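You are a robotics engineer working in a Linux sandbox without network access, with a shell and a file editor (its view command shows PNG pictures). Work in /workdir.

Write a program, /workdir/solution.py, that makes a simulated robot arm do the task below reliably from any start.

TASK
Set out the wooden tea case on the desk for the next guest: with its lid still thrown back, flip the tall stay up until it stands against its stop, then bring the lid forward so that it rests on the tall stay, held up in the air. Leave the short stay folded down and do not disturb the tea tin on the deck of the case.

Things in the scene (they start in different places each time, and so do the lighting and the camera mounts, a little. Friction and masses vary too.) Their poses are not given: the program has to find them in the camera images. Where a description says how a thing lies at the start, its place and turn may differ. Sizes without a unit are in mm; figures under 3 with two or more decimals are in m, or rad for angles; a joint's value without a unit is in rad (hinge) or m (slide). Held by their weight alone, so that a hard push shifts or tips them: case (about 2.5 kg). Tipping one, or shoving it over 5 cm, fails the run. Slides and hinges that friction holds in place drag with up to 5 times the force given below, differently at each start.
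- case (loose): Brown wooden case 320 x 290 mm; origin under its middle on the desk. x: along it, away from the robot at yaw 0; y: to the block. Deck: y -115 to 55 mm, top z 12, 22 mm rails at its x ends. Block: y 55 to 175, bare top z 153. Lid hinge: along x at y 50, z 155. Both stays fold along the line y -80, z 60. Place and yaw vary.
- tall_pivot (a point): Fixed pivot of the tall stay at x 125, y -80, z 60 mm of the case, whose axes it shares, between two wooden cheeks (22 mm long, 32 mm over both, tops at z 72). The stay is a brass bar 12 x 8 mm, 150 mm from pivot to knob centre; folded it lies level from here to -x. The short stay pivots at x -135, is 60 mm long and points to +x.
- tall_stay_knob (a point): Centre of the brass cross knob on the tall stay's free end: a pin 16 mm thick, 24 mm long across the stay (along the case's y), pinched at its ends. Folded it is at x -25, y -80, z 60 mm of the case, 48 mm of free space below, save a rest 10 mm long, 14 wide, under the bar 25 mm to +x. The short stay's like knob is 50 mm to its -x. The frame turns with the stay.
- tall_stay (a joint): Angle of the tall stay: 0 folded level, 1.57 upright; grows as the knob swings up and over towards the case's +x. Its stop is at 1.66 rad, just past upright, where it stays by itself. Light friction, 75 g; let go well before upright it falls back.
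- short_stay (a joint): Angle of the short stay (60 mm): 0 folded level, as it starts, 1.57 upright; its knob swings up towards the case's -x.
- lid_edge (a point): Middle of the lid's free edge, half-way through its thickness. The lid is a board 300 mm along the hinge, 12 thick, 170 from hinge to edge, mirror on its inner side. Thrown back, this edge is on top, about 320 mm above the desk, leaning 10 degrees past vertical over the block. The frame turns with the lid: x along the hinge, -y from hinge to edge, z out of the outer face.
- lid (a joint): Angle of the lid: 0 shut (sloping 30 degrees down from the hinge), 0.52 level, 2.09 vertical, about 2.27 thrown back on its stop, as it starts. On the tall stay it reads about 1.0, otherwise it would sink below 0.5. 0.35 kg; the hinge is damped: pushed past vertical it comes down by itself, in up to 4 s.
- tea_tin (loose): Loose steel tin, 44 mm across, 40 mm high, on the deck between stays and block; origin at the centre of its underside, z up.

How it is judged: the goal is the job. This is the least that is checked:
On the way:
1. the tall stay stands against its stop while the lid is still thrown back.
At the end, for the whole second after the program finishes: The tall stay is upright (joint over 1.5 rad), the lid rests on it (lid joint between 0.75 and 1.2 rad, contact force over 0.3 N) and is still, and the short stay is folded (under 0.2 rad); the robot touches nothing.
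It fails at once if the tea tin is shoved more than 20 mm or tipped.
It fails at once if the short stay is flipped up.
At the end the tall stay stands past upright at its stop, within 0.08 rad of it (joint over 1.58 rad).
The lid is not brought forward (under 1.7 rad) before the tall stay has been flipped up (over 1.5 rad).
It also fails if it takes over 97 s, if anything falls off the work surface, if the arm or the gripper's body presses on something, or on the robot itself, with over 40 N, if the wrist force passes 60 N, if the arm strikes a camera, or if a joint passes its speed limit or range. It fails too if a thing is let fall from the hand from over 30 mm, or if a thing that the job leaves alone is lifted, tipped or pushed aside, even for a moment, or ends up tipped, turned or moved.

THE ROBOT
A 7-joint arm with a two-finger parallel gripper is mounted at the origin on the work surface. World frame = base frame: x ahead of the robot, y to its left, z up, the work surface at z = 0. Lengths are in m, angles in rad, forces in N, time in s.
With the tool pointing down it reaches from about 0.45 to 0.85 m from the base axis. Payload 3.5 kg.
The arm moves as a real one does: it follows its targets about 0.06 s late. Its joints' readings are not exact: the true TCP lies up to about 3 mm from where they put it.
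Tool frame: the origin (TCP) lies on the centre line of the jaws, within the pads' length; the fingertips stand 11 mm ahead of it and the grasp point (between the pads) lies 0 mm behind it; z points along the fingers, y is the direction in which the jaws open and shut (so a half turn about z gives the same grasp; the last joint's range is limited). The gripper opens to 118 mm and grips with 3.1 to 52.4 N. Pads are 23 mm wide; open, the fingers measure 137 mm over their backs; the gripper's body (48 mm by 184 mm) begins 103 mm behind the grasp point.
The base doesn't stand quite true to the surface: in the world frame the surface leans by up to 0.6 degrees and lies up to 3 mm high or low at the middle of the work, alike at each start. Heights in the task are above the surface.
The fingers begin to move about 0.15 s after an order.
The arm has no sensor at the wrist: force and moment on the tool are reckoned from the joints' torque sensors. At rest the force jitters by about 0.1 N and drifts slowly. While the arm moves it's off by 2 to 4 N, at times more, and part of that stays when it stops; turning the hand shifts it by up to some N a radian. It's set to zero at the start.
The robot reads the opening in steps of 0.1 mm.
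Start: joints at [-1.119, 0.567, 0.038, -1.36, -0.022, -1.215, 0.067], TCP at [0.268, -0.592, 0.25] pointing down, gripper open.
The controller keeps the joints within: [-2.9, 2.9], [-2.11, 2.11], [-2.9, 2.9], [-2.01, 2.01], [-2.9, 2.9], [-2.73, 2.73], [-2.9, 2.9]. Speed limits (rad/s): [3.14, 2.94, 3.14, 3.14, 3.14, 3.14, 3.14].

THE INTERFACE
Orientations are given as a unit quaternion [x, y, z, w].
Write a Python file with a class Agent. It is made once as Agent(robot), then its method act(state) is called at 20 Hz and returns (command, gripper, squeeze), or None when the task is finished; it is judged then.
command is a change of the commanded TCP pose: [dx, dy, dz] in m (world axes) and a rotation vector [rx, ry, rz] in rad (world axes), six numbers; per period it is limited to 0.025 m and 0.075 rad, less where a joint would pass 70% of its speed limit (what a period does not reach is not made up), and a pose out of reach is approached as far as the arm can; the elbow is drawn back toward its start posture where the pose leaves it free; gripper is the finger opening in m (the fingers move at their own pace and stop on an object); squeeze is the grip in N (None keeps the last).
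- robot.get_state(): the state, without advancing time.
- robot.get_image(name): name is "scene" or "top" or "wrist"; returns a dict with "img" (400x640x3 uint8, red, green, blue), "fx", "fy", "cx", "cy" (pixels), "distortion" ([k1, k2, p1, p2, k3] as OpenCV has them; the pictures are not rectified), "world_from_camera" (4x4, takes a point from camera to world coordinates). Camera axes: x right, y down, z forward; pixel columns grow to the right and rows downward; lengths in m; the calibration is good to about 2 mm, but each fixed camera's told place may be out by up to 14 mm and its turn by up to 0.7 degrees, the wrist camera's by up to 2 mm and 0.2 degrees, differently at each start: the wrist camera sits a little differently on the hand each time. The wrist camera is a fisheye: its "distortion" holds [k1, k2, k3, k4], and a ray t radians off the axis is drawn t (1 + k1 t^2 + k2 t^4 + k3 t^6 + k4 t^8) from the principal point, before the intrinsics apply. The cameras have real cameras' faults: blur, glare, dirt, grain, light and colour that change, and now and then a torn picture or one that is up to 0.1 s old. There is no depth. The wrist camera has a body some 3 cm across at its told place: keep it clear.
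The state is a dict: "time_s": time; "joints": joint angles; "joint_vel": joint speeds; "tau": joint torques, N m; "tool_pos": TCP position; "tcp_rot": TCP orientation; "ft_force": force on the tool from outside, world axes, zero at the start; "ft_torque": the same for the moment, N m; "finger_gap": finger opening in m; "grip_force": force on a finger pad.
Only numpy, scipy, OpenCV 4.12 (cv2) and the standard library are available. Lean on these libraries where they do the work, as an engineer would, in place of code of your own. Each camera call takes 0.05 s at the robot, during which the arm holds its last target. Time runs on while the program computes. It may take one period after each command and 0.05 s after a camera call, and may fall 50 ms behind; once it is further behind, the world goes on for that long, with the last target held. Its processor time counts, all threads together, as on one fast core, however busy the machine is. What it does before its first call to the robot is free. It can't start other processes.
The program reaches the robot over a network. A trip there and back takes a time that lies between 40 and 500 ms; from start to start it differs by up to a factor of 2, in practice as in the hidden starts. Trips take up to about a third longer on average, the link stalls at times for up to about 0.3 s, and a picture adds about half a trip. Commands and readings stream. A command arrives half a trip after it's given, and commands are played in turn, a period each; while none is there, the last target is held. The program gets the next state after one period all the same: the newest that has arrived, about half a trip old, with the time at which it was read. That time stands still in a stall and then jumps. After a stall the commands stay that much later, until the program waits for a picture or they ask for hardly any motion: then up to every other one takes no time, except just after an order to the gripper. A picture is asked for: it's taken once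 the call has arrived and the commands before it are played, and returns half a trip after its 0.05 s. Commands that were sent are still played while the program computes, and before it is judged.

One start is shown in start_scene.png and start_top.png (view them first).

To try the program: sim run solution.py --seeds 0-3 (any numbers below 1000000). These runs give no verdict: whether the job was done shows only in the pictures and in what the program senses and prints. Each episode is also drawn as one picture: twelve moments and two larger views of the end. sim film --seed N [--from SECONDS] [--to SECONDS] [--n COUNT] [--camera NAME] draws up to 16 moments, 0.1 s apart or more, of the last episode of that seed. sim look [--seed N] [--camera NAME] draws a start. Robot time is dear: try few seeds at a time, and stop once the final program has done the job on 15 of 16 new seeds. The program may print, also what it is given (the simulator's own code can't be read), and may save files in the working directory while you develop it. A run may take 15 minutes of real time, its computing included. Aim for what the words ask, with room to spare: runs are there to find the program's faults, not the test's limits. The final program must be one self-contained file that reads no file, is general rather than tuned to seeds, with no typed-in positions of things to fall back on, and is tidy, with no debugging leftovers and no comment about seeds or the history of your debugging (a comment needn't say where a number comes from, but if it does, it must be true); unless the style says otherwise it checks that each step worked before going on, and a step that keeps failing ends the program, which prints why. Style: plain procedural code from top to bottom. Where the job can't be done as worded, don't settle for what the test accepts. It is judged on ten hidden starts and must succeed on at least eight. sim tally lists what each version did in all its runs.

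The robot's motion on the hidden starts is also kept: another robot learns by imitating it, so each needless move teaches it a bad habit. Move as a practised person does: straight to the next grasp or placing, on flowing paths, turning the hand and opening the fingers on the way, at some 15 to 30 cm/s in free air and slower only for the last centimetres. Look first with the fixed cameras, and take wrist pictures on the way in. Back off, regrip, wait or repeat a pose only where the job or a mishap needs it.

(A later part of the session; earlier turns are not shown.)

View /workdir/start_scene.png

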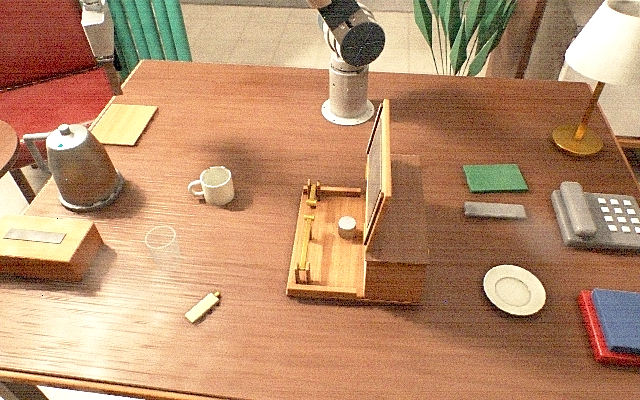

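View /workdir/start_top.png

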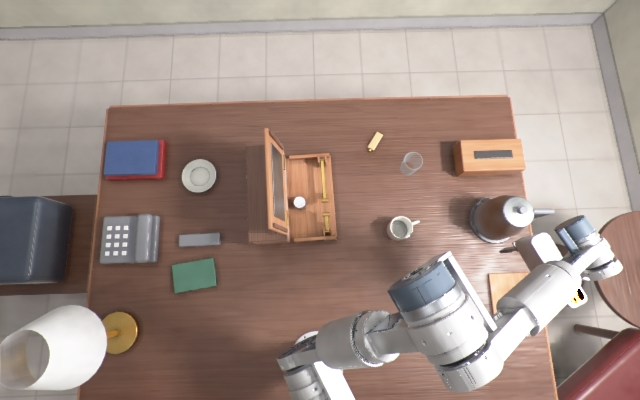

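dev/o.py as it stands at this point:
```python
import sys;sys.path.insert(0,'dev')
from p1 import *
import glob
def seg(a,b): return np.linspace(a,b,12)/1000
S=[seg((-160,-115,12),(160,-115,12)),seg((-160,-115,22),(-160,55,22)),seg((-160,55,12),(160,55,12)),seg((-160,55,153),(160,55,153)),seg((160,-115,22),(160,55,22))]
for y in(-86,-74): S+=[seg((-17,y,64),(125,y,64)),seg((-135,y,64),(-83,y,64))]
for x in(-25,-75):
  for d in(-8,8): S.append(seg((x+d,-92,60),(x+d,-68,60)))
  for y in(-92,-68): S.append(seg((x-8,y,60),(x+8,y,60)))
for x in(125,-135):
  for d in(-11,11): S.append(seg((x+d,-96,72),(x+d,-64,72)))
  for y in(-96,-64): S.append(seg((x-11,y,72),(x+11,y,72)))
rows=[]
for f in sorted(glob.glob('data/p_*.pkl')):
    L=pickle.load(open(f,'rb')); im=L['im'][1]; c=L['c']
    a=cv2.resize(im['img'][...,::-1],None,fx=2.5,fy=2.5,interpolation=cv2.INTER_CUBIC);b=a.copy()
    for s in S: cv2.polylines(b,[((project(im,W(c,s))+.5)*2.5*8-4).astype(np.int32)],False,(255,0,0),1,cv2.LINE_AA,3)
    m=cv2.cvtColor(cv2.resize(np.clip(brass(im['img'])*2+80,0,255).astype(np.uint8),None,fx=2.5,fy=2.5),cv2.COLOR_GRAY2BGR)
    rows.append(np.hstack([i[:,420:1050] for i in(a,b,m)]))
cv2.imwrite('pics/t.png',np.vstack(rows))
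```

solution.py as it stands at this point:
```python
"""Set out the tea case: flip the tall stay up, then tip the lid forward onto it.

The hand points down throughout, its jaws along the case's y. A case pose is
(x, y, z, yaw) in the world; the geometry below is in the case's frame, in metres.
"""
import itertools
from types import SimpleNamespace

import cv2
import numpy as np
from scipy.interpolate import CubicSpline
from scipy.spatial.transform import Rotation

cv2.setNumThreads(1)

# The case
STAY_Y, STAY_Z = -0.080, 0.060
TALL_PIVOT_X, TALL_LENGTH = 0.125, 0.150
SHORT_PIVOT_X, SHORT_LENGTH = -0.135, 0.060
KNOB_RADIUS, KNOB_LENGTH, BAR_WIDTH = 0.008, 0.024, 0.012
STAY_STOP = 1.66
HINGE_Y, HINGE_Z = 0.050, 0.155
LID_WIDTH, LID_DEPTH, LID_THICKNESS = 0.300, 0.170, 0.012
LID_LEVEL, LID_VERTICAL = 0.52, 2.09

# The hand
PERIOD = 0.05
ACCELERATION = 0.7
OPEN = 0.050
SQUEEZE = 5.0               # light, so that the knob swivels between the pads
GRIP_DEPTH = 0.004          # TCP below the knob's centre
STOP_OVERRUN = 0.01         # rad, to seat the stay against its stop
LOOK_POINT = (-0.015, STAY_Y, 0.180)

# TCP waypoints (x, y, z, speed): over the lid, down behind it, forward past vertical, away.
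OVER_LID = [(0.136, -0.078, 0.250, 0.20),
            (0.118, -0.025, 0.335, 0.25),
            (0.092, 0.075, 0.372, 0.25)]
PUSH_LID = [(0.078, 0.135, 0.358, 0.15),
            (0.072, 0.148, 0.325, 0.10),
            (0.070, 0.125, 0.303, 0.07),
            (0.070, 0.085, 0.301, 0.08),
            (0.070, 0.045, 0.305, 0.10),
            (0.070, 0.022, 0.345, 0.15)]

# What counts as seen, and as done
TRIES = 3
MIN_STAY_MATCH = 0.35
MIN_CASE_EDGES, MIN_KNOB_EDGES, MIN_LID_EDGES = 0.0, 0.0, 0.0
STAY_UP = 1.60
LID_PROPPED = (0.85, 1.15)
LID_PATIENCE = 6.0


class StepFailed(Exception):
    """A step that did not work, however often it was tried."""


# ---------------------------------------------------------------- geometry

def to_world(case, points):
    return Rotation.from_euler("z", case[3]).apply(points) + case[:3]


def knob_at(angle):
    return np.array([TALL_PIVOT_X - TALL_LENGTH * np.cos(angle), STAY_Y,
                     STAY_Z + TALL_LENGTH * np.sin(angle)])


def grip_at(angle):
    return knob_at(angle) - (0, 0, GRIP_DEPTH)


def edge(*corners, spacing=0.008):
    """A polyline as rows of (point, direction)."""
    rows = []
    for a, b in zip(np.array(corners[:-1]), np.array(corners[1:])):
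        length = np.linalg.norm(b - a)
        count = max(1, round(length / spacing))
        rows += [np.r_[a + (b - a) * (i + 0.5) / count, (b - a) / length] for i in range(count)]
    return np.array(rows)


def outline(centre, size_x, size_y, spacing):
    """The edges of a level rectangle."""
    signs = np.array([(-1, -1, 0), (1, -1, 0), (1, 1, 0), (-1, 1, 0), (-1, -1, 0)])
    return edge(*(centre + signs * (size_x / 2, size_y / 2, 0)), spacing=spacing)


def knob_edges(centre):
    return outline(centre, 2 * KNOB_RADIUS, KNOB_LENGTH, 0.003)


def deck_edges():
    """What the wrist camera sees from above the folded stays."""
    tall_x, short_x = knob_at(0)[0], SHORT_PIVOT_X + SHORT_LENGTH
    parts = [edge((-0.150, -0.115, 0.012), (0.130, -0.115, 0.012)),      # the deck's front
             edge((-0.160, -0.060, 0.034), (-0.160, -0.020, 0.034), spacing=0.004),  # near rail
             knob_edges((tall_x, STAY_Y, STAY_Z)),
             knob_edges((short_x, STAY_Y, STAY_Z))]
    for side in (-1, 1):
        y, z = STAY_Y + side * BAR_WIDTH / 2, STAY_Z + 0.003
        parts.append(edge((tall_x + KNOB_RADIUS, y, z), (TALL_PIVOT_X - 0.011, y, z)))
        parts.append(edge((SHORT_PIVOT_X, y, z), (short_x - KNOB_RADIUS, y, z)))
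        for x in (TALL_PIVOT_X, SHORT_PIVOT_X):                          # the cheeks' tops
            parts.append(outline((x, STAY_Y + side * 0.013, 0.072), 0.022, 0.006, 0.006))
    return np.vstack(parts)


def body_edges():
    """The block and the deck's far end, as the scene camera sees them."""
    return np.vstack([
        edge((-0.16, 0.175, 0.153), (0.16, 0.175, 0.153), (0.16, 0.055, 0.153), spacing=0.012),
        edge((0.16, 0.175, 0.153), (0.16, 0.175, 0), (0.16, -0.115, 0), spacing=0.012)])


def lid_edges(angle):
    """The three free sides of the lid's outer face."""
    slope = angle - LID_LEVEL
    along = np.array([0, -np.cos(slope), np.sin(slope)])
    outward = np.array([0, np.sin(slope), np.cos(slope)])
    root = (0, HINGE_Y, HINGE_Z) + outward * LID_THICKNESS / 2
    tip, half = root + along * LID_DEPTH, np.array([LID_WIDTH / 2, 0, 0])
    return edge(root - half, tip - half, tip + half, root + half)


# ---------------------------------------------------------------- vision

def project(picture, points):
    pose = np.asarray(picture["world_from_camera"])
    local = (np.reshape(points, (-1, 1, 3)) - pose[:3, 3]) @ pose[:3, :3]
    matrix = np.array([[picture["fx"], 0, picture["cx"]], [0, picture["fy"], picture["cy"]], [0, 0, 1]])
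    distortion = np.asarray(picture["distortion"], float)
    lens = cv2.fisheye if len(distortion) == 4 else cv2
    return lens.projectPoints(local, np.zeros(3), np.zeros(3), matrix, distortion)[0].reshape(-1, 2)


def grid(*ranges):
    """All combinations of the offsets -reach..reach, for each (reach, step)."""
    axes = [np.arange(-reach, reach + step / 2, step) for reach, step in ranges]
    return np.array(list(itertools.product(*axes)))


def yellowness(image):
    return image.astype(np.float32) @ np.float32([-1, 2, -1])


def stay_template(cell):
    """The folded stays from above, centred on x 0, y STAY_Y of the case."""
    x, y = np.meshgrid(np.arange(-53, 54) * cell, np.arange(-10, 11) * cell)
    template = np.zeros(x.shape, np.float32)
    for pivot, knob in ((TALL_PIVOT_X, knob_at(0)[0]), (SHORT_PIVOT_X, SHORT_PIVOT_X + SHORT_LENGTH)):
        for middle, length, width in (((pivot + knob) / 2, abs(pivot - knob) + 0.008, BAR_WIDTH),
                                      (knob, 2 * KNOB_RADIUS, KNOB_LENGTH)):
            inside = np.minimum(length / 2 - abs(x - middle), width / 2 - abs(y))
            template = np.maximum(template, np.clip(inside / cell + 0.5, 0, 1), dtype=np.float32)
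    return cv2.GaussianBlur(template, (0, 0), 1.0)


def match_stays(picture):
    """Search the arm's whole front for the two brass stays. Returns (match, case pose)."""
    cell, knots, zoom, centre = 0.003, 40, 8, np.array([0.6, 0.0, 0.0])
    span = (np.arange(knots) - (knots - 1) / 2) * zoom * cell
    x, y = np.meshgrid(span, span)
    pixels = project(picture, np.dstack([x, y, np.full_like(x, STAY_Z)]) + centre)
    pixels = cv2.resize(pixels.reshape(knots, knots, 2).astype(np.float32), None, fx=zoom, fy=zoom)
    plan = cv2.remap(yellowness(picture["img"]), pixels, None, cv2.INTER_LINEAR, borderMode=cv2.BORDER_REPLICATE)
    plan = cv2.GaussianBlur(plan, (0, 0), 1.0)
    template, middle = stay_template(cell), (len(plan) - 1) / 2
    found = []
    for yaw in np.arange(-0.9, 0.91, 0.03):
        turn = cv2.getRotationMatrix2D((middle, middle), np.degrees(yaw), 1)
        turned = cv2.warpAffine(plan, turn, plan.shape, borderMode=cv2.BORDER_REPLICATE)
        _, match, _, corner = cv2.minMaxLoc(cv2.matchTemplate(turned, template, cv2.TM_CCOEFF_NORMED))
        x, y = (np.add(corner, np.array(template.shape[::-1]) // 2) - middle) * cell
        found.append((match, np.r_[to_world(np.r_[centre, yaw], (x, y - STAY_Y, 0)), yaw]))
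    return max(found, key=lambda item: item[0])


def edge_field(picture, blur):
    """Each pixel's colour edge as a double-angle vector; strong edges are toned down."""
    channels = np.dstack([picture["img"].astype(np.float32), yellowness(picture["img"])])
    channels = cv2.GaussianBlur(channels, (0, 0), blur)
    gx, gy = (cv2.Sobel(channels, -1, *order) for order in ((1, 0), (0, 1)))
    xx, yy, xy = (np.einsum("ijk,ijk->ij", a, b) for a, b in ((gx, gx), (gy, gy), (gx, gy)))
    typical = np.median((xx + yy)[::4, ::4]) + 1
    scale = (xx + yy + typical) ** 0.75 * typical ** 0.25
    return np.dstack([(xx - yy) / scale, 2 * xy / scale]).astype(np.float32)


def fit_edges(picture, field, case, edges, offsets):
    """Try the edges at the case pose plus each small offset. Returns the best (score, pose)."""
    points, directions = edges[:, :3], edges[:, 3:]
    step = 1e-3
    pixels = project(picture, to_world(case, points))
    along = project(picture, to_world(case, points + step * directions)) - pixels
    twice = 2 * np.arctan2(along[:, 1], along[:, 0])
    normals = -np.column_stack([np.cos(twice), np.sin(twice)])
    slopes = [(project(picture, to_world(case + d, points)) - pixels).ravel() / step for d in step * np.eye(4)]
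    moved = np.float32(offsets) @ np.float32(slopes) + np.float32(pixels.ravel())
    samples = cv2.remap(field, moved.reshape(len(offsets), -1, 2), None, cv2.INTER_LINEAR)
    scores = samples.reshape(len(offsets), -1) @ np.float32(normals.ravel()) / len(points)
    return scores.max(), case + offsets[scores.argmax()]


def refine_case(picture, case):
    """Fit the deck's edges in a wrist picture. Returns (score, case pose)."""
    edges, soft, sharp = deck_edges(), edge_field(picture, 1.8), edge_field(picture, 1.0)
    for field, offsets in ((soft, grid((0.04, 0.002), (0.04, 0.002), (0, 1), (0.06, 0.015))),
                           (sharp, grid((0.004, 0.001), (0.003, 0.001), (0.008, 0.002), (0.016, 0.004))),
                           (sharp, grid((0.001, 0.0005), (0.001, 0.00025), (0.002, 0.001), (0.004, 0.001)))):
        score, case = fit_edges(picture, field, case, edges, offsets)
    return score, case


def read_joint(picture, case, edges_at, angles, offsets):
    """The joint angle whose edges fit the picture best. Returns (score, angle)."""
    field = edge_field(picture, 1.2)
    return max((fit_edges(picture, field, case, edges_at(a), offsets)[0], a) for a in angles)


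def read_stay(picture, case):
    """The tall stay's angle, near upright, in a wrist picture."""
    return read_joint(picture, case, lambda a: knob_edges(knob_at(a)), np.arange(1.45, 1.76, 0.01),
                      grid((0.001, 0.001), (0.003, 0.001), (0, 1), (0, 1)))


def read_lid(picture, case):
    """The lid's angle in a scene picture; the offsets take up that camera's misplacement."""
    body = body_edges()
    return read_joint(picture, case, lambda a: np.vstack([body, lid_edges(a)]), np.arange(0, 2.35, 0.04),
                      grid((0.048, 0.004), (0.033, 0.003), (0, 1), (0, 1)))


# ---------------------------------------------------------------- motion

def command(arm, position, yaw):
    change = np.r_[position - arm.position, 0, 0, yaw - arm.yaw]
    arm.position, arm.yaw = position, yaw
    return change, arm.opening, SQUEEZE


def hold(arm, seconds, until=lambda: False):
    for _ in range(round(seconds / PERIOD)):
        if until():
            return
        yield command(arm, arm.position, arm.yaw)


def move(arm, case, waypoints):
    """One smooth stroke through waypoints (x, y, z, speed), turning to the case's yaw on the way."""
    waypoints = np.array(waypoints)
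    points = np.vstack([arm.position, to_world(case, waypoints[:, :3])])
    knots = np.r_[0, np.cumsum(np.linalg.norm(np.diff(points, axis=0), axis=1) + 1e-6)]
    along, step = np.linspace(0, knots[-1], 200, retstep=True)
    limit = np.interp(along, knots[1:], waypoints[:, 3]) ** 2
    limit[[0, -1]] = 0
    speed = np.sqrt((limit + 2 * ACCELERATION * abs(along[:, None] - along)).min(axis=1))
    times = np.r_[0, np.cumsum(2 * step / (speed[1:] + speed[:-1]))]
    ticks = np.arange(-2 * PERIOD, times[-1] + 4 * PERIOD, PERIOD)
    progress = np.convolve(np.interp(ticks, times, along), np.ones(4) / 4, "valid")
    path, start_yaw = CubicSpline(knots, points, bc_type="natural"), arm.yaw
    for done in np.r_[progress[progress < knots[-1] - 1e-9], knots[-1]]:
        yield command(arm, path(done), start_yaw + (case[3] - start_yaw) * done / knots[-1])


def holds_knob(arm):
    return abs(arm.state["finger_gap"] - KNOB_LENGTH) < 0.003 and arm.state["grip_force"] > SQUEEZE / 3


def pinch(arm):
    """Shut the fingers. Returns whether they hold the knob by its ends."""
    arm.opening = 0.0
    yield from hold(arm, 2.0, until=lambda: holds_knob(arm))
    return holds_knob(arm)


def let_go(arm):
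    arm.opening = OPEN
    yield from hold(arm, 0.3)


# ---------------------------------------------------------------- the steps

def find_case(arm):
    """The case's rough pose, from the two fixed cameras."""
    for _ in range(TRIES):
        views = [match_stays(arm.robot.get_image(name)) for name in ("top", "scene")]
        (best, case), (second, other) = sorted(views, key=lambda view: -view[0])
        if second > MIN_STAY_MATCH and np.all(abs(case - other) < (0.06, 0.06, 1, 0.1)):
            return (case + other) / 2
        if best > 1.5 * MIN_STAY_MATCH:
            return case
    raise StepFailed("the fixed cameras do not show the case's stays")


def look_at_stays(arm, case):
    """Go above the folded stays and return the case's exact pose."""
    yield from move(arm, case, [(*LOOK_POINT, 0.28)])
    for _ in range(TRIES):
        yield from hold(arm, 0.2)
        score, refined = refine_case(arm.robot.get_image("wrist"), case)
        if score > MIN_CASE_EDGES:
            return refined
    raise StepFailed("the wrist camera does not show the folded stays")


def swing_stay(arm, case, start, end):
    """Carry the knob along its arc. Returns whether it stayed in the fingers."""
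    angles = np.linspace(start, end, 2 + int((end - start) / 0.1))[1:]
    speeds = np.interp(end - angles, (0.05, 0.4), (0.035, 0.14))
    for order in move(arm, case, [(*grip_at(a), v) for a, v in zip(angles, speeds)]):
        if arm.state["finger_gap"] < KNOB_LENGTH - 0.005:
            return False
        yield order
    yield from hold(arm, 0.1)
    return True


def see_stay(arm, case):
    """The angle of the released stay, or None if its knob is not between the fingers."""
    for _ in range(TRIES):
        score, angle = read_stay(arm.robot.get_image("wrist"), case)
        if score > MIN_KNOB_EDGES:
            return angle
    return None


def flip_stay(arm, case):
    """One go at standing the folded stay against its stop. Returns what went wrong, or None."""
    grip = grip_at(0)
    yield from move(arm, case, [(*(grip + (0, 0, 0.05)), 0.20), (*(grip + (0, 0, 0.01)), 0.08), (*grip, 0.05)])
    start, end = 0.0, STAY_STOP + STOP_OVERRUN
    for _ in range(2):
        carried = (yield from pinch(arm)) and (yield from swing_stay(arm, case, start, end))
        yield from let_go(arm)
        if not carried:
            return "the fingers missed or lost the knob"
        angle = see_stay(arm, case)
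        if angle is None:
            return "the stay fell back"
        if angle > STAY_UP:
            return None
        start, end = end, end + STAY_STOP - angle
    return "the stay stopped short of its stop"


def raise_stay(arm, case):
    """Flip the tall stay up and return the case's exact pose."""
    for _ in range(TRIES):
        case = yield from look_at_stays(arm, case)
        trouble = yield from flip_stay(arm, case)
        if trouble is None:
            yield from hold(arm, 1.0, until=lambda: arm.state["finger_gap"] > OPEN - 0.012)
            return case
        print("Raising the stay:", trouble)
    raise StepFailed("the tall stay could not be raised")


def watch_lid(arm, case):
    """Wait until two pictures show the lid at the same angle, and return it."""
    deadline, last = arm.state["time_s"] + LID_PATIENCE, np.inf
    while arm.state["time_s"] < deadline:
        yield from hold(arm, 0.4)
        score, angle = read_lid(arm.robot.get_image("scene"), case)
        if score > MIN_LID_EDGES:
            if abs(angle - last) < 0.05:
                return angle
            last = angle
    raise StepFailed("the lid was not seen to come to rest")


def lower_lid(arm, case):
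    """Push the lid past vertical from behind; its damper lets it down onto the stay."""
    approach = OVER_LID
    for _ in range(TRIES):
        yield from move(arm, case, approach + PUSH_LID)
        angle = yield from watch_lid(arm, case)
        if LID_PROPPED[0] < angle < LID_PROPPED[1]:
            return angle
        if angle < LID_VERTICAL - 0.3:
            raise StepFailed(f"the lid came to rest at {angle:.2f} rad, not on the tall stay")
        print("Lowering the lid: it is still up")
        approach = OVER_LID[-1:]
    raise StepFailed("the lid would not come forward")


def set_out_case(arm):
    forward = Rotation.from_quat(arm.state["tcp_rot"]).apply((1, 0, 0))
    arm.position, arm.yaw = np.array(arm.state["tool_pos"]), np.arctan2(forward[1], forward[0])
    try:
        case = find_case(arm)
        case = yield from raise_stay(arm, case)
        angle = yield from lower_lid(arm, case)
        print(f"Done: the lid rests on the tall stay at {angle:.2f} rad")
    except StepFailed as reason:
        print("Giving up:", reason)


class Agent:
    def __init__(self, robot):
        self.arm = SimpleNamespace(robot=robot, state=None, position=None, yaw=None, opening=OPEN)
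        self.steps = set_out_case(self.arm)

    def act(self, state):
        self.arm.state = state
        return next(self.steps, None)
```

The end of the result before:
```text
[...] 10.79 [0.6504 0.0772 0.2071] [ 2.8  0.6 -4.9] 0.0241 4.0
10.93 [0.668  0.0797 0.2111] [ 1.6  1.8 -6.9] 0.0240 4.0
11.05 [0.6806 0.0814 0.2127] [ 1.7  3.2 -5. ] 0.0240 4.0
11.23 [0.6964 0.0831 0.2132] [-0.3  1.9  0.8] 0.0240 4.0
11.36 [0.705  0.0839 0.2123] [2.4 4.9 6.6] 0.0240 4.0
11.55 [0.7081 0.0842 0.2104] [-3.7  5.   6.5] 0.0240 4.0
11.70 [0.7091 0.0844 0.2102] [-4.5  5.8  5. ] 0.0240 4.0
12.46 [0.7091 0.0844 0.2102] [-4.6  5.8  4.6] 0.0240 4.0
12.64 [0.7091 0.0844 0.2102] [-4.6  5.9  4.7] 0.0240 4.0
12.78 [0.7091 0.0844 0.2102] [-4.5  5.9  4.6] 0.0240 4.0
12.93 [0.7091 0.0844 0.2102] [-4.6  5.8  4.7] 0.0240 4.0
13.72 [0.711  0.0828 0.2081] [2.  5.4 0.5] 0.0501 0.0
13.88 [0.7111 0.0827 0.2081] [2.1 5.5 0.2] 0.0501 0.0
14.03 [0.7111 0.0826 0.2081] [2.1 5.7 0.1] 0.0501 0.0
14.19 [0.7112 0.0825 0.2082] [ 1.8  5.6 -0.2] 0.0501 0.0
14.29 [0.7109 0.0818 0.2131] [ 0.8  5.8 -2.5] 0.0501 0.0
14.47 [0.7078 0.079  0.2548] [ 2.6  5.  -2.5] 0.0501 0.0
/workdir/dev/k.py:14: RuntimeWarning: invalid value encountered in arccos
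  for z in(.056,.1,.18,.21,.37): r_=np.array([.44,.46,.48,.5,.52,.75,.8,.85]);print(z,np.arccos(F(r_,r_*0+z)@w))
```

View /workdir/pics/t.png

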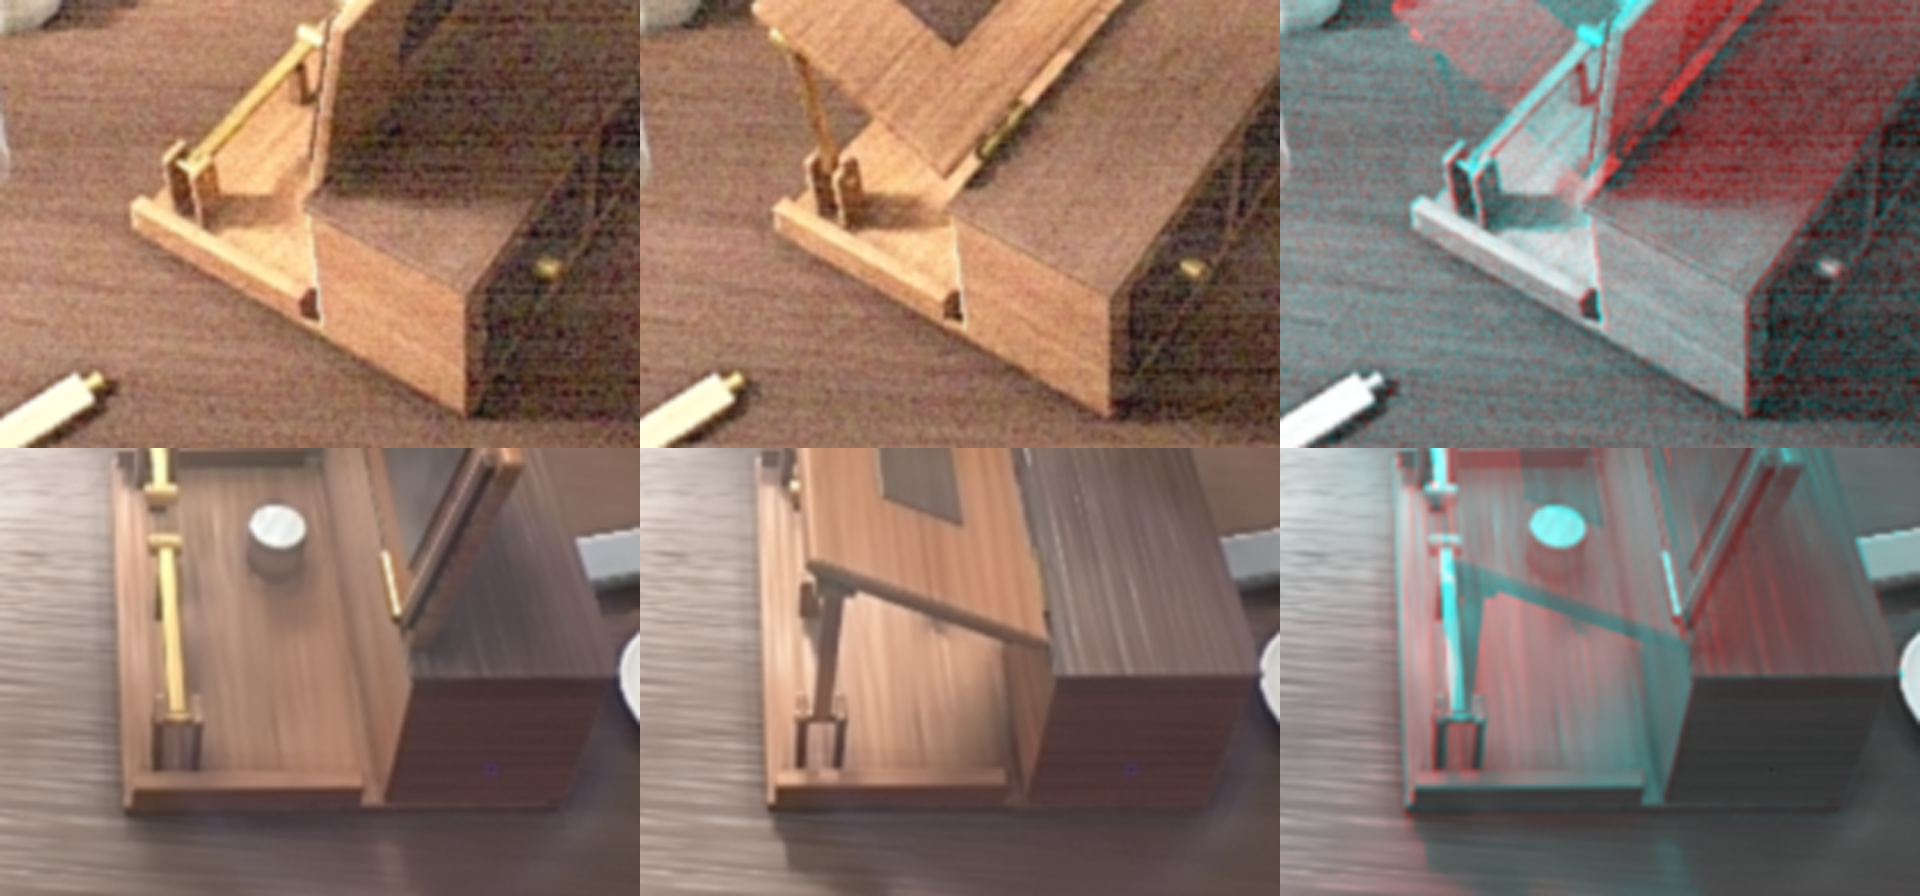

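```bash
cd /workdir; python3 - <<'E'
s=open('solution.py').read()
def rep(a,b):
    global s
    assert s.count(a)==1,a
    s=s.replace(a,b)
rep('''The hand points down throughout, its jaws along the case's y. A case pose is
(x, y, z, yaw) in the world; the geometry below is in the case's frame, in metres.''','''The hand points down, its jaws along the case's y. A case pose is (x, y, z, yaw)
in the world; the geometry below is in the case's frame, in metres.''')
rep('''# The hand
PERIOD = 0.05
''','''# The arm
SHOULDER_HEIGHT, HAND_LENGTH = 0.283, 0.329
WRIST_REACH = (0.522, 0.870)    # from the shoulder, with the elbow neither at its limit nor straight
PERIOD = 0.05
''')
rep("SQUEEZE = 5.0 ","SQUEEZE = 3.5 ")
rep('''def command(arm, position, yaw):
    change = np.r_[position - arm.position, 0, 0, yaw - arm.yaw]
    arm.position, arm.yaw = position, yaw
''','''def hand_rotation(position, yaw):
    """Pointing down, but leaning about the jaws' axis where the wrist would be too near or far."""
    radius = np.hypot(position[0], position[1])
    rise = position[2] + HAND_LENGTH - SHOULDER_HEIGHT
    nearest, farthest = np.sqrt(np.maximum(np.square(WRIST_REACH) - rise ** 2, 0))
    lean = (np.clip(radius, nearest, farthest) - radius) / HAND_LENGTH
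    return Rotation.from_euler("ZYX", (yaw, lean, np.pi))


def command(arm, position, yaw):
    rotation = hand_rotation(position, yaw)
    change = np.r_[position - arm.position, (rotation * arm.rotation.inv()).as_rotvec()]
    arm.position, arm.yaw, arm.rotation = position, yaw, rotation
''')
rep('''    forward = Rotation.from_quat(arm.state["tcp_rot"]).apply((1, 0, 0))
    arm.position, arm.yaw = np.array(arm.state["tool_pos"]), np.arctan2(forward[1], forward[0])
''','''    arm.position, arm.rotation = np.array(arm.state["tool_pos"]), Rotation.from_quat(arm.state["tcp_rot"])
    arm.yaw = arm.rotation.as_euler("ZYX")[0]
''')
rep("SimpleNamespace(robot=robot, state=None, position=None, yaw=None, opening=OPEN)","SimpleNamespace(robot=robot, opening=OPEN)")
rep("speeds = np.interp(end - angles, (0.05, 0.4), (0.035, 0.14))","speeds = np.interp(np.minimum(angles - start, end - angles), (0.05, 0.4), (0.04, 0.10))")
rep("MIN_STAY_MATCH = 0.35","FAIR_MATCH, SURE_MATCH = 0.5, 0.75")
rep("second > MIN_STAY_MATCH","second > FAIR_MATCH");rep("1.5 * MIN_STAY_MATCH","SURE_MATCH")
rep("0.0, 0.0, 0.0\nSTAY_UP","1.0, 0.6, 0.5\nSTAY_UP")
rep("(0.85, 1.15)","(0.8, 1.2)")
open('solution.py','w').write(s)
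E
cat > dev/log_tail.py <<'E'

import pickle,time
LOG={'st':[],'im':[],'ev':[]}
np.set_printoptions(precision=4,suppress=True,linewidth=200)
def _wrap(n):
    f=globals()[n]
    def g(pic,*a):
        r=f(pic,*a); LOG['im'].append((n,pic,a,r)); print(n,'%.2f'%LOG['st'][-1]['time_s'],'%.2f'%r[0],np.round(r[1],4)); return r
    globals()[n]=g
for _n in('match_stays','refine_case','read_stay','read_lid'): _wrap(_n)
_A=Agent
class Agent(_A):
    def act(s,st):
        d=dict(st); LOG['st'].append(d); o=_A.act(s,st); d['cmd']=s.arm.position.copy()
        if o is None: pickle.dump(LOG,open('/workdir/data/r_%d.pkl'%(time.time()*1000),'wb'))
        return o
E
cat > dev/a.py <<'E'
import sys;sys.path.insert(0,'.')
from solution import *
import pickle,glob
np.set_printoptions(precision=1,suppress=True,linewidth=220,sign=' ')
for f in sorted(glob.glob('data/r_*.pkl'))[-int(sys.argv[1]):]:
    L=pickle.load(open(f,'rb'));c=[r[1] for n,p,a,r in L['im'] if n=='refine_case'][-1];Ri=Rotation.from_euler('z',-c[3])
    S=L['st'];i=[k for k,s in enumerate(S) if s['grip_force']>1]
    if not i: continue
    P=np.array([Ri.apply(s['tool_pos']-c[:3]) for s in S])-[.125,-.08,.056];F=np.array([Ri.apply(s['ft_force']) for s in S]);F-=F[i[0]-2]
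    k=i[::5]+[i[-1]]
    pic=[p for n,p,a,r in L['im'] if n=='read_stay'][0]
    E=np.vstack([edge((-0.02,-.115,.012),(.16,-.115,.012),spacing=.004),edge((.16,-.11,.034),(.16,.04,.034),spacing=.004),edge((.16,.055,.153),(.16,.12,.153))])
    print(f,c*1000,'q4',min(s['joints'][3] for s in S).round(2),max(s['joints'][3] for s in S).round(2),'shift',(fit_edges(pic,edge_field(pic,1.),c,E,grid((.008,.0005),(.008,.0005),(0,1),(.024,.003)))[1]-c)*1000)
    if len(sys.argv)>2:
      print(' ang',np.arctan2(P[k,2],-P[k,0]));print(' rad',np.hypot(P[k,0],P[k,2])*1000-150);print(' lat',P[k,1]*1000)
      for j in range(3):print(' F'+'xyz'[j],F[k,j])
E
cat solution.py dev/log_tail.py > dev/d.py; sim run dev/d.py --seeds 0-3; python3 dev/a.py 4 v; sim tally
```

```text
seed 0: ran (18.76 s, 0.41 s of it while the program computed)
  peaks (forces smoothed over 0.04 s; joint_speed as a share of its limit): {'wrist_N': 8.92, 'joint_speed': 0.17}
  printed:
    match_stays 0.00 0.94 [ 0.5636 -0.0718  0.     -0.45  ]
    match_stays 0.00 0.83 [ 0.5308 -0.0704  0.     -0.42  ]
    refine_case 3.89 1.95 [ 0.5497 -0.0724  0.002  -0.428 ]
    read_stay 10.40 1.89 1.67
    read_lid 15.38 1.09 1.08
    read_lid 16.57 1.09 1.08
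    Done: the lid rests on the tall stay at 1.08 rad
seed 1: ran (19.61 s, 0.55 s of it while the program computed)
  peaks (forces smoothed over 0.04 s; joint_speed as a share of its limit): {'wrist_N': 7.53, 'joint_speed': 0.17}
  printed:
    match_stays 0.00 0.93 [0.5562 0.1682 0.     0.09  ]
    match_stays 0.00 0.93 [0.576  0.1489 0.     0.09  ]
    refine_case 4.66 2.60 [0.5646 0.1483 0.     0.1   ]
    read_stay 11.24 2.93 1.67
    read_lid 16.27 1.71 1.0
    read_lid 17.33 1.72 1.0
    Done: the lid rests on the tall stay at 1.00 rad
seed 2: ran (18.82 s, 0.63 s of it while the program computed)
  peaks (forces smoothed over 0.04 s; joint_speed as a share of its limit): {'wrist_N': 9.44, 'joint_speed': 0.17}
  printed:
    match_stays 0.00 0.90 [ 0.5608  0.0492  0.     -0.09  ]
    match_stays 0.00 0.80 [ 0.5466  0.0595  0.     -0.09  ]
    refine_case 4.08 2.63 [ 0.5427  0.0464  0.     -0.092 ]
    read_stay 10.43 2.94 1.67
    read_lid 15.41 2.03 1.04
    read_lid 16.59 2.03 1.04
    Done: the lid rests on the tall stay at 1.04 rad
seed 3: ran (18.96 s, 0.57 s of it while the program computed)
  peaks (forces smoothed over 0.04 s; joint_speed as a share of its limit): {'wrist_N': 6.08, 'joint_speed': 0.15}
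  printed:
    match_stays 0.00 0.94 [ 0.5652 -0.1187  0.      0.18  ]
    match_stays 0.00 0.87 [ 0.5663 -0.1079  0.      0.21  ]
    refine_case 3.83 2.06 [ 0.5607 -0.1068  0.004   0.191 ]
    read_stay 10.57 2.92 1.69
    read_lid 15.61 1.97 1.04
    read_lid 16.70 1.97 1.04
    Done: the lid rests on the tall stay at 1.04 rad
seed 0 drawn, picture: /workdir/pics/film_14_0.png
seed 1 drawn, picture: /workdir/pics/film_14_1.png
seed 2 drawn, picture: /workdir/pics/film_14_2.png
seed 3 drawn, picture: /workdir/pics/film_14_3.png
4 run
data/r_1799220136636.pkl [ 564.6  148.3    0.   100. ] q4 -1.92 -1.0 shift [-1.  3.  0. -9.]
 ang [ 0.   0.  -0.   0.   0.1  0.2  0.4  0.5  0.7  0.9  1.1  1.2  1.4  1.5  1.6  1.6  1.7]
 rad [ 2.3  2.2  2.2  2.1  0.6 -0.1 -0.5 -0.2  0.7  3.3  2.9  2.8  2.7  2.   1.2  0.6  0.3]
 lat [-0.6 -0.6 -0.5 -0.5 -0.5 -0.5 -0.4 -0.3  0.1  0.5  0.5  0.4  0.2  0.1  0.  -0.   0.2]
 Fx [ 1.2 -4.7 -5.2 -2.9 -5.4 -4.2 -2.1  0.6  0.1  1.7 -3.5  0.4 -2.  -2.5 -1.3 -5.2 -6.9]
 Fy [-1.2 -0.1 -0.2 -0.1 -0.2 -1.6 -1.8 -4.8 -5.9 -0.6 -3.5 -3.2 -2.8 -2.8 -1.5 -1.2 -0.9]
 Fz [ 1.7  6.2  5.8 -2.2 -3.1 -2.8 -4.3 -3.9 -4.9 -5.5 -4.1 -4.5 -3.2  0.8  1.4  3.4  3.4]
data/r_1799220138043.pkl [ 560.7 -106.8    4.   191. ] q4 -1.78 -1.06 shift [ 1.   0.5  0.   6. ]
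 ang [ 0.  -0.   0.   0.   0.1  0.2  0.4  0.5  0.7  0.9  1.   1.2  1.4  1.5  1.6  1.6  1.7]
 rad [ 2.   1.9  0.4 -0.1 -0.3 -0.3 -0.1  0.3  1.2  3.5  2.8  1.7  1.3  1.   0.8  0.7  0.6]
 lat [ 0.4  0.1 -0.  -0.  -0.1 -0.1 -0.1 -0.1 -0.4 -2.1 -2.2 -2.1 -1.5 -0.7 -0.3 -0.2 -0.1]
 Fx [-0.3 -5.8 -5.1 -3.7 -1.1 -0.4 -0.4 -0.9 -0.6  0.2 -6.7 -3.6 -2.4 -3.3 -3.3 -5.3 -5.9]
 Fy [-7.   0.7 -0.7 -2.4 -1.1 -0.9 -1.  -1.7  4.3 -1.5 -3.7 -4.5 -5.1 -4.4 -4.7 -3.8 -2.4]
 Fz [ 0.4  3.6 -1.6 -4.8 -4.1 -5.1 -6.9 -6.5 -6.3 -7.3  0.6 -4.  -2.5 -0.5 -2.2 -2.   1.9]
data/r_1799220140087.pkl [ 549.7  -72.4    2.  -428. ] q4 -1.95 -1.06 shift [ 3.  -3.5  0.   0. ]
 ang [ 0.   0.   0.   0.   0.1  0.2  0.3  0.5  0.7  0.9  1.   1.2  1.4  1.5  1.6  1.7  1.7]
 rad [ 0.6  0.9  0.9  1.   1.3  1.3  1.1  0.9  0.4  2.2  2.3  1.3  1.   0.7  0.6  0.6  0.6]
 lat [ 0.1  0.9  0.9  0.8  0.8  0.8  0.9  1.2  0.7 -1.  -1.3 -1.5 -1.6 -1.6 -0.3 -0.1  0. ]
 Fx [ 1.9  4.4  1.3  2.5  1.8  0.3 -0.9 -2.5 -1.9  0.8 -5.  -2.  -1.6 -1.6 -3.4 -1.1 -5. ]
 Fy [ 6.1  4.6  4.   3.9  5.2  6.1  3.3 -4.   7.   0.4 -3.2 -2.  -4.1 -6.6 -5.6 -4.8 -3.2]
 Fz [ 2.8  5.   4.8 -2.8 -2.7 -3.1 -2.  -0.5 -1.7 -4.6  3.2  0.2 -1.2 -1.2 -1.8 -1.1  4.1]
data/r_1799220141575.pkl [542.7  46.4   0.  -92. ] q4 -1.96 -1.14 shift [-1. -1.  0. -6.]
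 ang [ 0.   0.   0.   0.   0.1  0.2  0.4  0.5  0.7  0.9  1.1  1.2  1.4  1.5  1.6  1.7  1.7]
 rad [ 1.5  1.5  1.5  1.5  1.6  1.5  1.1  0.4  0.1  2.5  2.2  1.7  1.4  1.   0.7  0.6  0.6]
 lat [ 0.4  1.4  1.4  1.4  1.4  1.4  1.4  1.6  1.5 -1.  -1.1 -1.3 -1.4 -1.5 -0.9 -0.3 -0.1]
 Fx [ 0.2  0.9  1.1 -0.4 -0.9 -2.6 -3.7 -5.  -2.1  0.4 -5.1 -3.4 -4.2 -4.2 -3.1 -2.3 -5.7]
 Fy [ 8.1  5.8  5.3  7.4  6.   6.8  7.   2.2  6.7  2.9  3.3  1.1  0.1 -1.6 -2.4 -2.5 -2. ]
 Fz [ 5.   7.3  2.8 -2.7 -2.3 -3.4 -0.3 -1.1 -2.3 -4.   3.4 -0.9  1.2  0.5 -1.3 -0.7  3.1]
version 1, dev/grab.py: 8 runs, on seeds 0-7; peak wrist force 0 N, highest fall 0 mm, largest shift of a thing to be left alone 0 mm
version 2, dev/p1.py: 2 runs, on seeds 0-1; peak wrist force 9 N, highest fall 0 mm, largest shift of a thing to be left alone 4 mm
version 3, dev/d.py: 4 runs, on seeds 0-3; peak wrist force 9 N, highest fall 0 mm, largest shift of a thing to be left alone 2 mm
The program as it stands hasn't run.
```

```bash
cd /workdir; sim film --seed 1 --from 11.5 --to 17 --n 16 --camera scene; cat > dev/n.py <<'E'
import sys;sys.path.insert(0,'.')
from solution import *
import pickle,glob
np.set_printoptions(precision=1,suppress=True,linewidth=220)
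rng=np.random.default_rng(0)
def aug(p,k):
    p=dict(p);I=p['img'].astype(np.float32)
    if k=='noise': I+=rng.normal(0,14,I.shape)
    if k=='blur': I=cv2.GaussianBlur(I,(0,0),2.)+rng.normal(0,3,I.shape)
    if k=='over': I=np.minimum(I*1.5,I.max(axis=(0,1)).min()*.9)+rng.normal(0,3,I.shape)
    if k=='smudge':
        y,x=np.mgrid[:400,:640];m=.85*np.exp(-((x-330)**2+(y-230)**2)/2/55**2)[...,None];I=I*(1-m)+90*m+rng.normal(0,3,I.shape)
    p['img']=np.clip(I,0,255).astype(np.uint8);return p
for f in sorted(glob.glob('data/r_*.pkl'))[-int(sys.argv[1]):]:
    L=pickle.load(open(f,'rb'));g=lambda m:[e for e in L['im'] if e[0]==m]
    _,p,a,(s,c)=g('refine_case')[0]
    print('lid at start %.2f %.2f'%read_lid(g('match_stays')[1][1],c),' no knob %.2f %.2f'%read_stay(g('read_stay')[0][1],c+[0,.012*0,0,0]+np.r_[Rotation.from_euler('z',c[3]).apply([0,-.07,0]),0]),'%.2f %.2f'%read_stay(g('read_stay')[0][1],c+np.r_[Rotation.from_euler('z',c[3]).apply([-.055,0,0]),0]))
    for k in('noise','blur','over','smudge'):
        s2,c2=refine_case(aug(p,k),a[0]); print('  ',k,'%.2f'%s2,(c2-c)*1000,'stay %.2f %.2f'%read_stay(aug(g('read_stay')[0][1],k),c),'lid %.2f %.2f'%read_lid(aug(g('read_lid')[-1][1],k),c))
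E
python3 dev/n.py 4
```

```text
picture: /workdir/pics/part_0_1.png
lid at start 1.74 2.20  no knob 0.40 1.68 0.95 1.75
   noise 0.81 [-4.5 -0.8 -8.   0. ] stay 1.13 1.67 lid 0.89 1.00
   blur 1.57 [-0.5  0.  -1.   1. ] stay 1.95 1.67 lid 1.22 1.00
   over 1.90 [-0.5  0.   0.   0. ] stay 1.74 1.67 lid 1.56 1.04
   smudge 1.58 [-4.  -0.8 -6.   0. ] stay 1.46 1.67 lid 1.24 1.00
lid at start 2.18 2.20  no knob 0.41 1.64 0.67 1.65
   noise 0.92 [-0.5  0.  -1.  -1. ] stay 1.39 1.69 lid 1.10 1.00
   blur 1.41 [-0.5 -0.8 -2.  -3. ] stay 1.98 1.69 lid 1.58 2.08
   over 1.85 [0. 0. 0. 0.] stay 2.67 1.69 lid 1.82 2.08
   smudge 1.42 [-1.  -0.3 -2.  -1. ] stay 1.55 1.69 lid 1.44 1.00
lid at start 1.72 2.28  no knob 0.35 1.52 0.85 1.61
   noise 0.70 [0.5 0.  1.  0. ] stay 0.64 1.67 lid 0.78 1.08
   blur 1.15 [ 0.5 -0.3  0.  -1. ] stay 1.19 1.66 lid 1.20 1.08
   over 0.89 [12.5 -5.5  5.   1. ] stay 0.42 1.51 lid 1.04 1.08
   smudge 1.22 [0. 0. 1. 0.] stay 0.91 1.55 lid 0.92 1.08
lid at start 2.18 2.20  no knob 0.44 1.73 1.07 1.62
   noise 1.06 [-0.5  0.  -1.   0. ] stay 1.21 1.66 lid 1.14 1.04
   blur 1.69 [ 0.  -0.3  0.   0. ] stay 1.98 1.67 lid 1.41 1.04
   over 2.02 [ 0.  -0.3  1.  -2. ] stay 2.28 1.66 lid 1.89 1.00
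   smudge 1.80 [0. 0. 0. 0.] stay 1.54 1.66 lid 1.43 1.04
```

View /workdir/pics/part_0_1.png

```bash
cd /workdir; cat > dev/l.py <<'E'
import sys;sys.path.insert(0,'.')
from solution import *
import pickle,glob
np.set_printoptions(precision=1,suppress=True,linewidth=250)
t=[]
for f in sorted(glob.glob('data/r_*.pkl'))[-int(sys.argv[1]):]:
    L=pickle.load(open(f,'rb'));g=lambda m:[e for e in L['im'] if e[0]==m]
    c=g('refine_case')[-1][3][1];p=g('read_lid')[-1][1];F=edge_field(p,1.2);O=grid((0.048, 0.004), (0.033, 0.003), (0, 1), (0, 1))
    A=np.arange(0,2.35,.04);r=[fit_edges(p,F,c,np.vstack([body_edges(),lid_edges(a)]),O) for a in A];k=np.argmax([x[0] for x in r])
    print(np.array([x[0] for x in r]))
    u,v=project(p,to_world(c,[0,.03,.13]))[0].astype(int)
    I=cv2.resize(p['img'][...,::-1],None,fx=2,fy=2)
    for q in project(p,to_world(r[k][1],np.vstack([body_edges(),lid_edges(A[k])])[:,:3])): cv2.circle(I,tuple((q*2+1).astype(int)),1,(255,255,0),-1)
    t.append(cv2.getRectSubPix(I,(480,520),(2.*u,2.*v)))
cv2.imwrite('pics/t.png',np.vstack([np.hstack(t[i:i+4]) for i in range(0,len(t),4)]))
E
python3 dev/l.py 4
```

View /workdir/pics/t.png

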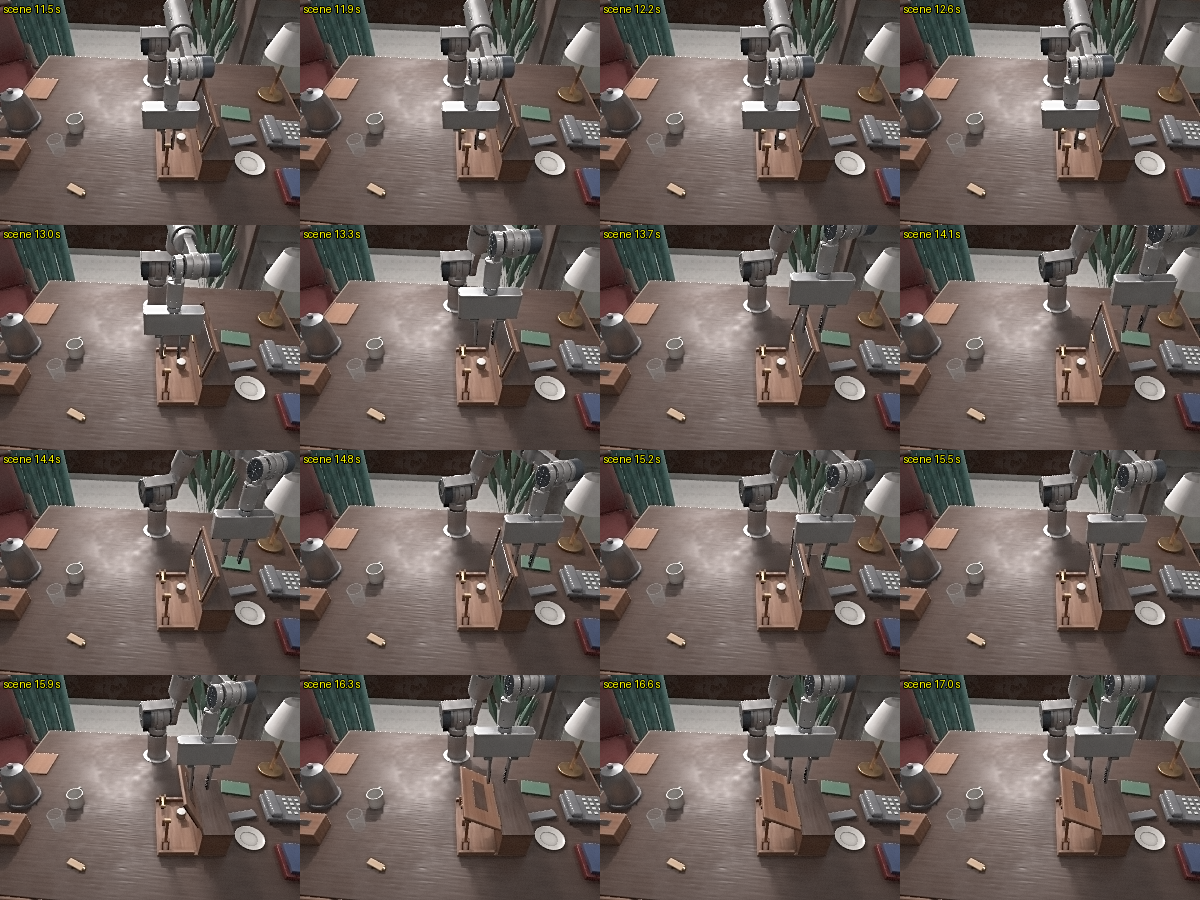

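```text
[0.7 0.7 0.7 0.7 0.7 0.8 0.8 0.8 0.7 0.7 0.7 0.7 0.7 0.7 0.7 0.7 0.8 0.8 0.8 0.9 1.  1.1 1.2 1.2 1.6 1.7 1.6 1.5 1.3 1.2 1.2 1.  0.9 0.8 1.  0.9 0.7 0.7 0.7 0.7 0.8 0.7 0.7 0.9 1.  1.2 1.  0.9 0.9 1.  0.9 0.8 0.7 0.6 0.6 0.6 0.5 0.5 0.5]
[1.  1.  0.9 0.8 0.9 1.  1.1 1.1 1.2 1.2 1.2 1.2 1.1 1.1 1.  1.  1.1 1.1 1.1 1.1 1.2 1.4 1.5 1.7 1.9 2.  2.  1.8 1.8 1.6 1.4 1.3 1.2 1.1 1.2 1.1 1.1 1.  1.  0.9 1.  1.1 1.2 1.1 1.  0.9 1.  1.1 1.3 1.4 1.4 1.7 1.8 1.6 1.5 1.3 1.1 1.1 1.2]
[0.7 0.6 0.6 0.6 0.7 0.7 0.7 0.9 0.9 0.9 0.8 0.7 0.7 0.7 0.7 0.7 0.7 0.8 0.7 0.7 0.7 0.8 0.8 0.8 0.9 0.9 1.  1.1 1.1 1.  1.  0.9 0.9 0.8 0.7 0.7 0.7 0.7 0.7 0.7 0.7 0.7 0.7 0.7 0.7 0.6 0.7 0.8 0.7 0.5 0.6 0.6 0.6 0.6 0.6 0.7 1.  0.9 0.9]
[0.9 0.8 0.8 0.8 0.9 0.8 0.9 0.9 0.9 1.1 1.1 1.2 1.1 1.3 1.3 1.4 1.4 1.5 1.4 1.5 1.5 1.6 1.6 1.7 1.9 2.  2.  1.9 1.7 1.6 1.5 1.4 1.4 1.3 1.3 1.4 1.2 1.3 1.2 1.3 1.2 1.  1.  0.9 0.9 0.9 1.1 1.2 1.2 1.3 1.1 1.  1.  1.2 1.3 1.  1.1 0.9 0.8]
```

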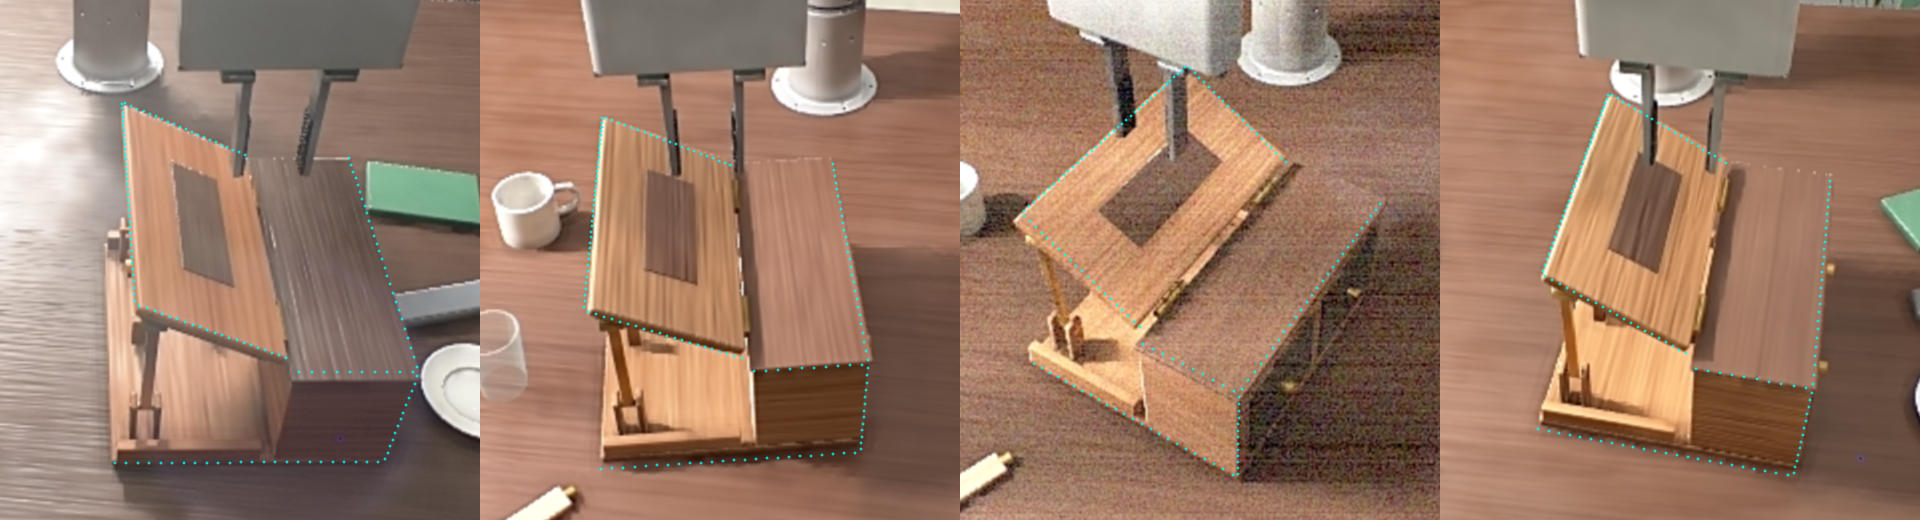

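```bash
cd /workdir; python3 - <<'E'
s=open('solution.py').read()
def rep(a,b):
    global s
    assert s.count(a)==1,a
    s=s.replace(a,b)
rep("from scipy.spatial.transform","from scipy.spatial.distance import cdist\nfrom scipy.spatial.transform")
rep('''    normals = -np.column_stack([np.cos(twice), np.sin(twice)])
''','''    crowding = np.exp(-cdist(pixels, pixels, "sqeuclidean") / 12).sum(axis=1)  # overlapping edges count once
    weights = -np.column_stack([np.cos(twice), np.sin(twice)]) / crowding[:, None] / len(points)
''')
rep("np.float32(normals.ravel()) / len(points)","np.float32(weights.ravel())")
rep("(0.008, 0.002), (0.016","(0.006, 0.002), (0.016");rep("(0.002, 0.001), (0.004, 0.001)","(0.001, 0.001), (0.004, 0.001)")
rep('''near upright, in a wrist picture."""
    return read_joint(picture, case, lambda a: knob_edges(knob_at(a)), np.arange(1.45, 1.76, 0.01),''','''folded or near upright, in a wrist picture."""
    return read_joint(picture, case, lambda a: knob_edges(knob_at(a)), np.r_[0, 1.45:1.76:0.01],''')
open('solution.py','w').write(s)
E
python3 dev/l.py 4; python3 dev/n.py 4
```

```text
[0.4 0.4 0.4 0.4 0.5 0.5 0.5 0.5 0.5 0.5 0.5 0.5 0.4 0.5 0.5 0.5 0.5 0.5 0.5 0.5 0.5 0.6 0.6 0.6 0.8 0.9 1.  0.9 0.7 0.7 0.7 0.6 0.5 0.5 0.6 0.6 0.5 0.5 0.5 0.4 0.5 0.5 0.5 0.6 0.6 0.7 0.6 0.6 0.6 0.6 0.6 0.5 0.5 0.5 0.5 0.4 0.4 0.4 0.4]
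[0.7 0.7 0.6 0.6 0.6 0.6 0.7 0.6 0.7 0.7 0.7 0.7 0.6 0.6 0.6 0.6 0.6 0.7 0.7 0.6 0.7 0.8 0.9 1.  1.1 1.2 1.1 1.1 1.1 0.9 0.8 0.8 0.7 0.7 0.7 0.7 0.7 0.7 0.7 0.7 0.7 0.7 0.8 0.8 0.7 0.7 0.7 0.8 0.8 0.8 0.8 1.  0.9 0.9 0.9 0.8 0.7 0.8 0.8]
[0.5 0.5 0.5 0.5 0.5 0.5 0.5 0.5 0.6 0.6 0.5 0.5 0.5 0.5 0.5 0.5 0.5 0.5 0.5 0.5 0.5 0.5 0.5 0.6 0.6 0.6 0.6 0.7 0.7 0.6 0.6 0.6 0.5 0.5 0.5 0.5 0.5 0.5 0.5 0.5 0.5 0.5 0.5 0.5 0.5 0.5 0.5 0.6 0.5 0.4 0.5 0.5 0.4 0.5 0.5 0.5 0.6 0.6 0.6]
[0.6 0.6 0.6 0.6 0.6 0.5 0.6 0.6 0.6 0.7 0.7 0.8 0.7 0.8 0.8 0.8 0.8 0.8 0.8 0.9 0.9 0.9 1.  1.  1.2 1.2 1.2 1.2 1.1 1.  0.9 0.8 0.8 0.8 0.8 0.8 0.7 0.7 0.8 0.9 0.8 0.7 0.7 0.7 0.7 0.7 0.8 0.8 0.8 0.9 0.8 0.8 0.7 0.9 0.9 0.8 0.8 0.7 0.7]
lid at start 0.96 2.20  no knob 0.34 1.68 0.76 1.75
   noise 0.71 [-4.5 -0.8 -7.   0. ] stay 1.04 1.67 lid 0.49 1.04
   blur 1.39 [-0.5  0.  -1.   1. ] stay 1.78 1.67 lid 0.69 1.00
   over 1.69 [-3.5 -0.5 -5.   0. ] stay 1.60 1.67 lid 0.97 1.04
   smudge 1.43 [-4.5 -0.8 -6.  -1. ] stay 1.34 1.67 lid 0.71 1.04
lid at start 1.14 2.24  no knob 0.33 1.62 0.50 1.65
   noise 0.81 [-2.  -0.5 -5.  -2. ] stay 1.26 1.69 lid 0.64 1.00
   blur 1.29 [-2.  -1.3 -5.  -3. ] stay 1.82 1.69 lid 0.86 1.04
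   over 1.60 [-1.  -0.3 -3.  -2. ] stay 2.44 1.69 lid 1.11 1.04
   smudge 1.32 [-6.  -1.8 -9.  -2. ] stay 1.42 1.69 lid 0.78 1.00
lid at start 0.94 2.28  no knob 0.35 0.00 0.64 1.75
   noise 0.64 [0.5 0.  1.  0. ] stay 0.58 1.67 lid 0.48 1.08
   blur 1.05 [ 0.5 -0.3  0.  -1. ] stay 1.09 1.66 lid 0.77 1.04
   over 0.83 [12.5 -5.5  5.   1. ] stay 0.35 1.51 lid 0.64 1.08
   smudge 1.12 [0. 0. 1. 0.] stay 0.81 1.55 lid 0.54 1.08
lid at start 1.09 2.28  no knob 0.39 1.73 0.79 1.62
   noise 0.95 [-0.5  0.  -1.   0. ] stay 1.10 1.66 lid 0.67 1.04
   blur 1.51 [-0.5 -0.3 -1.   1. ] stay 1.81 1.67 lid 0.87 1.04
   over 1.78 [ 0.  -0.3  1.  -2. ] stay 2.07 1.66 lid 1.21 1.04
   smudge 1.64 [-0.5  0.   0.   0. ] stay 1.40 1.66 lid 0.83 1.04
```

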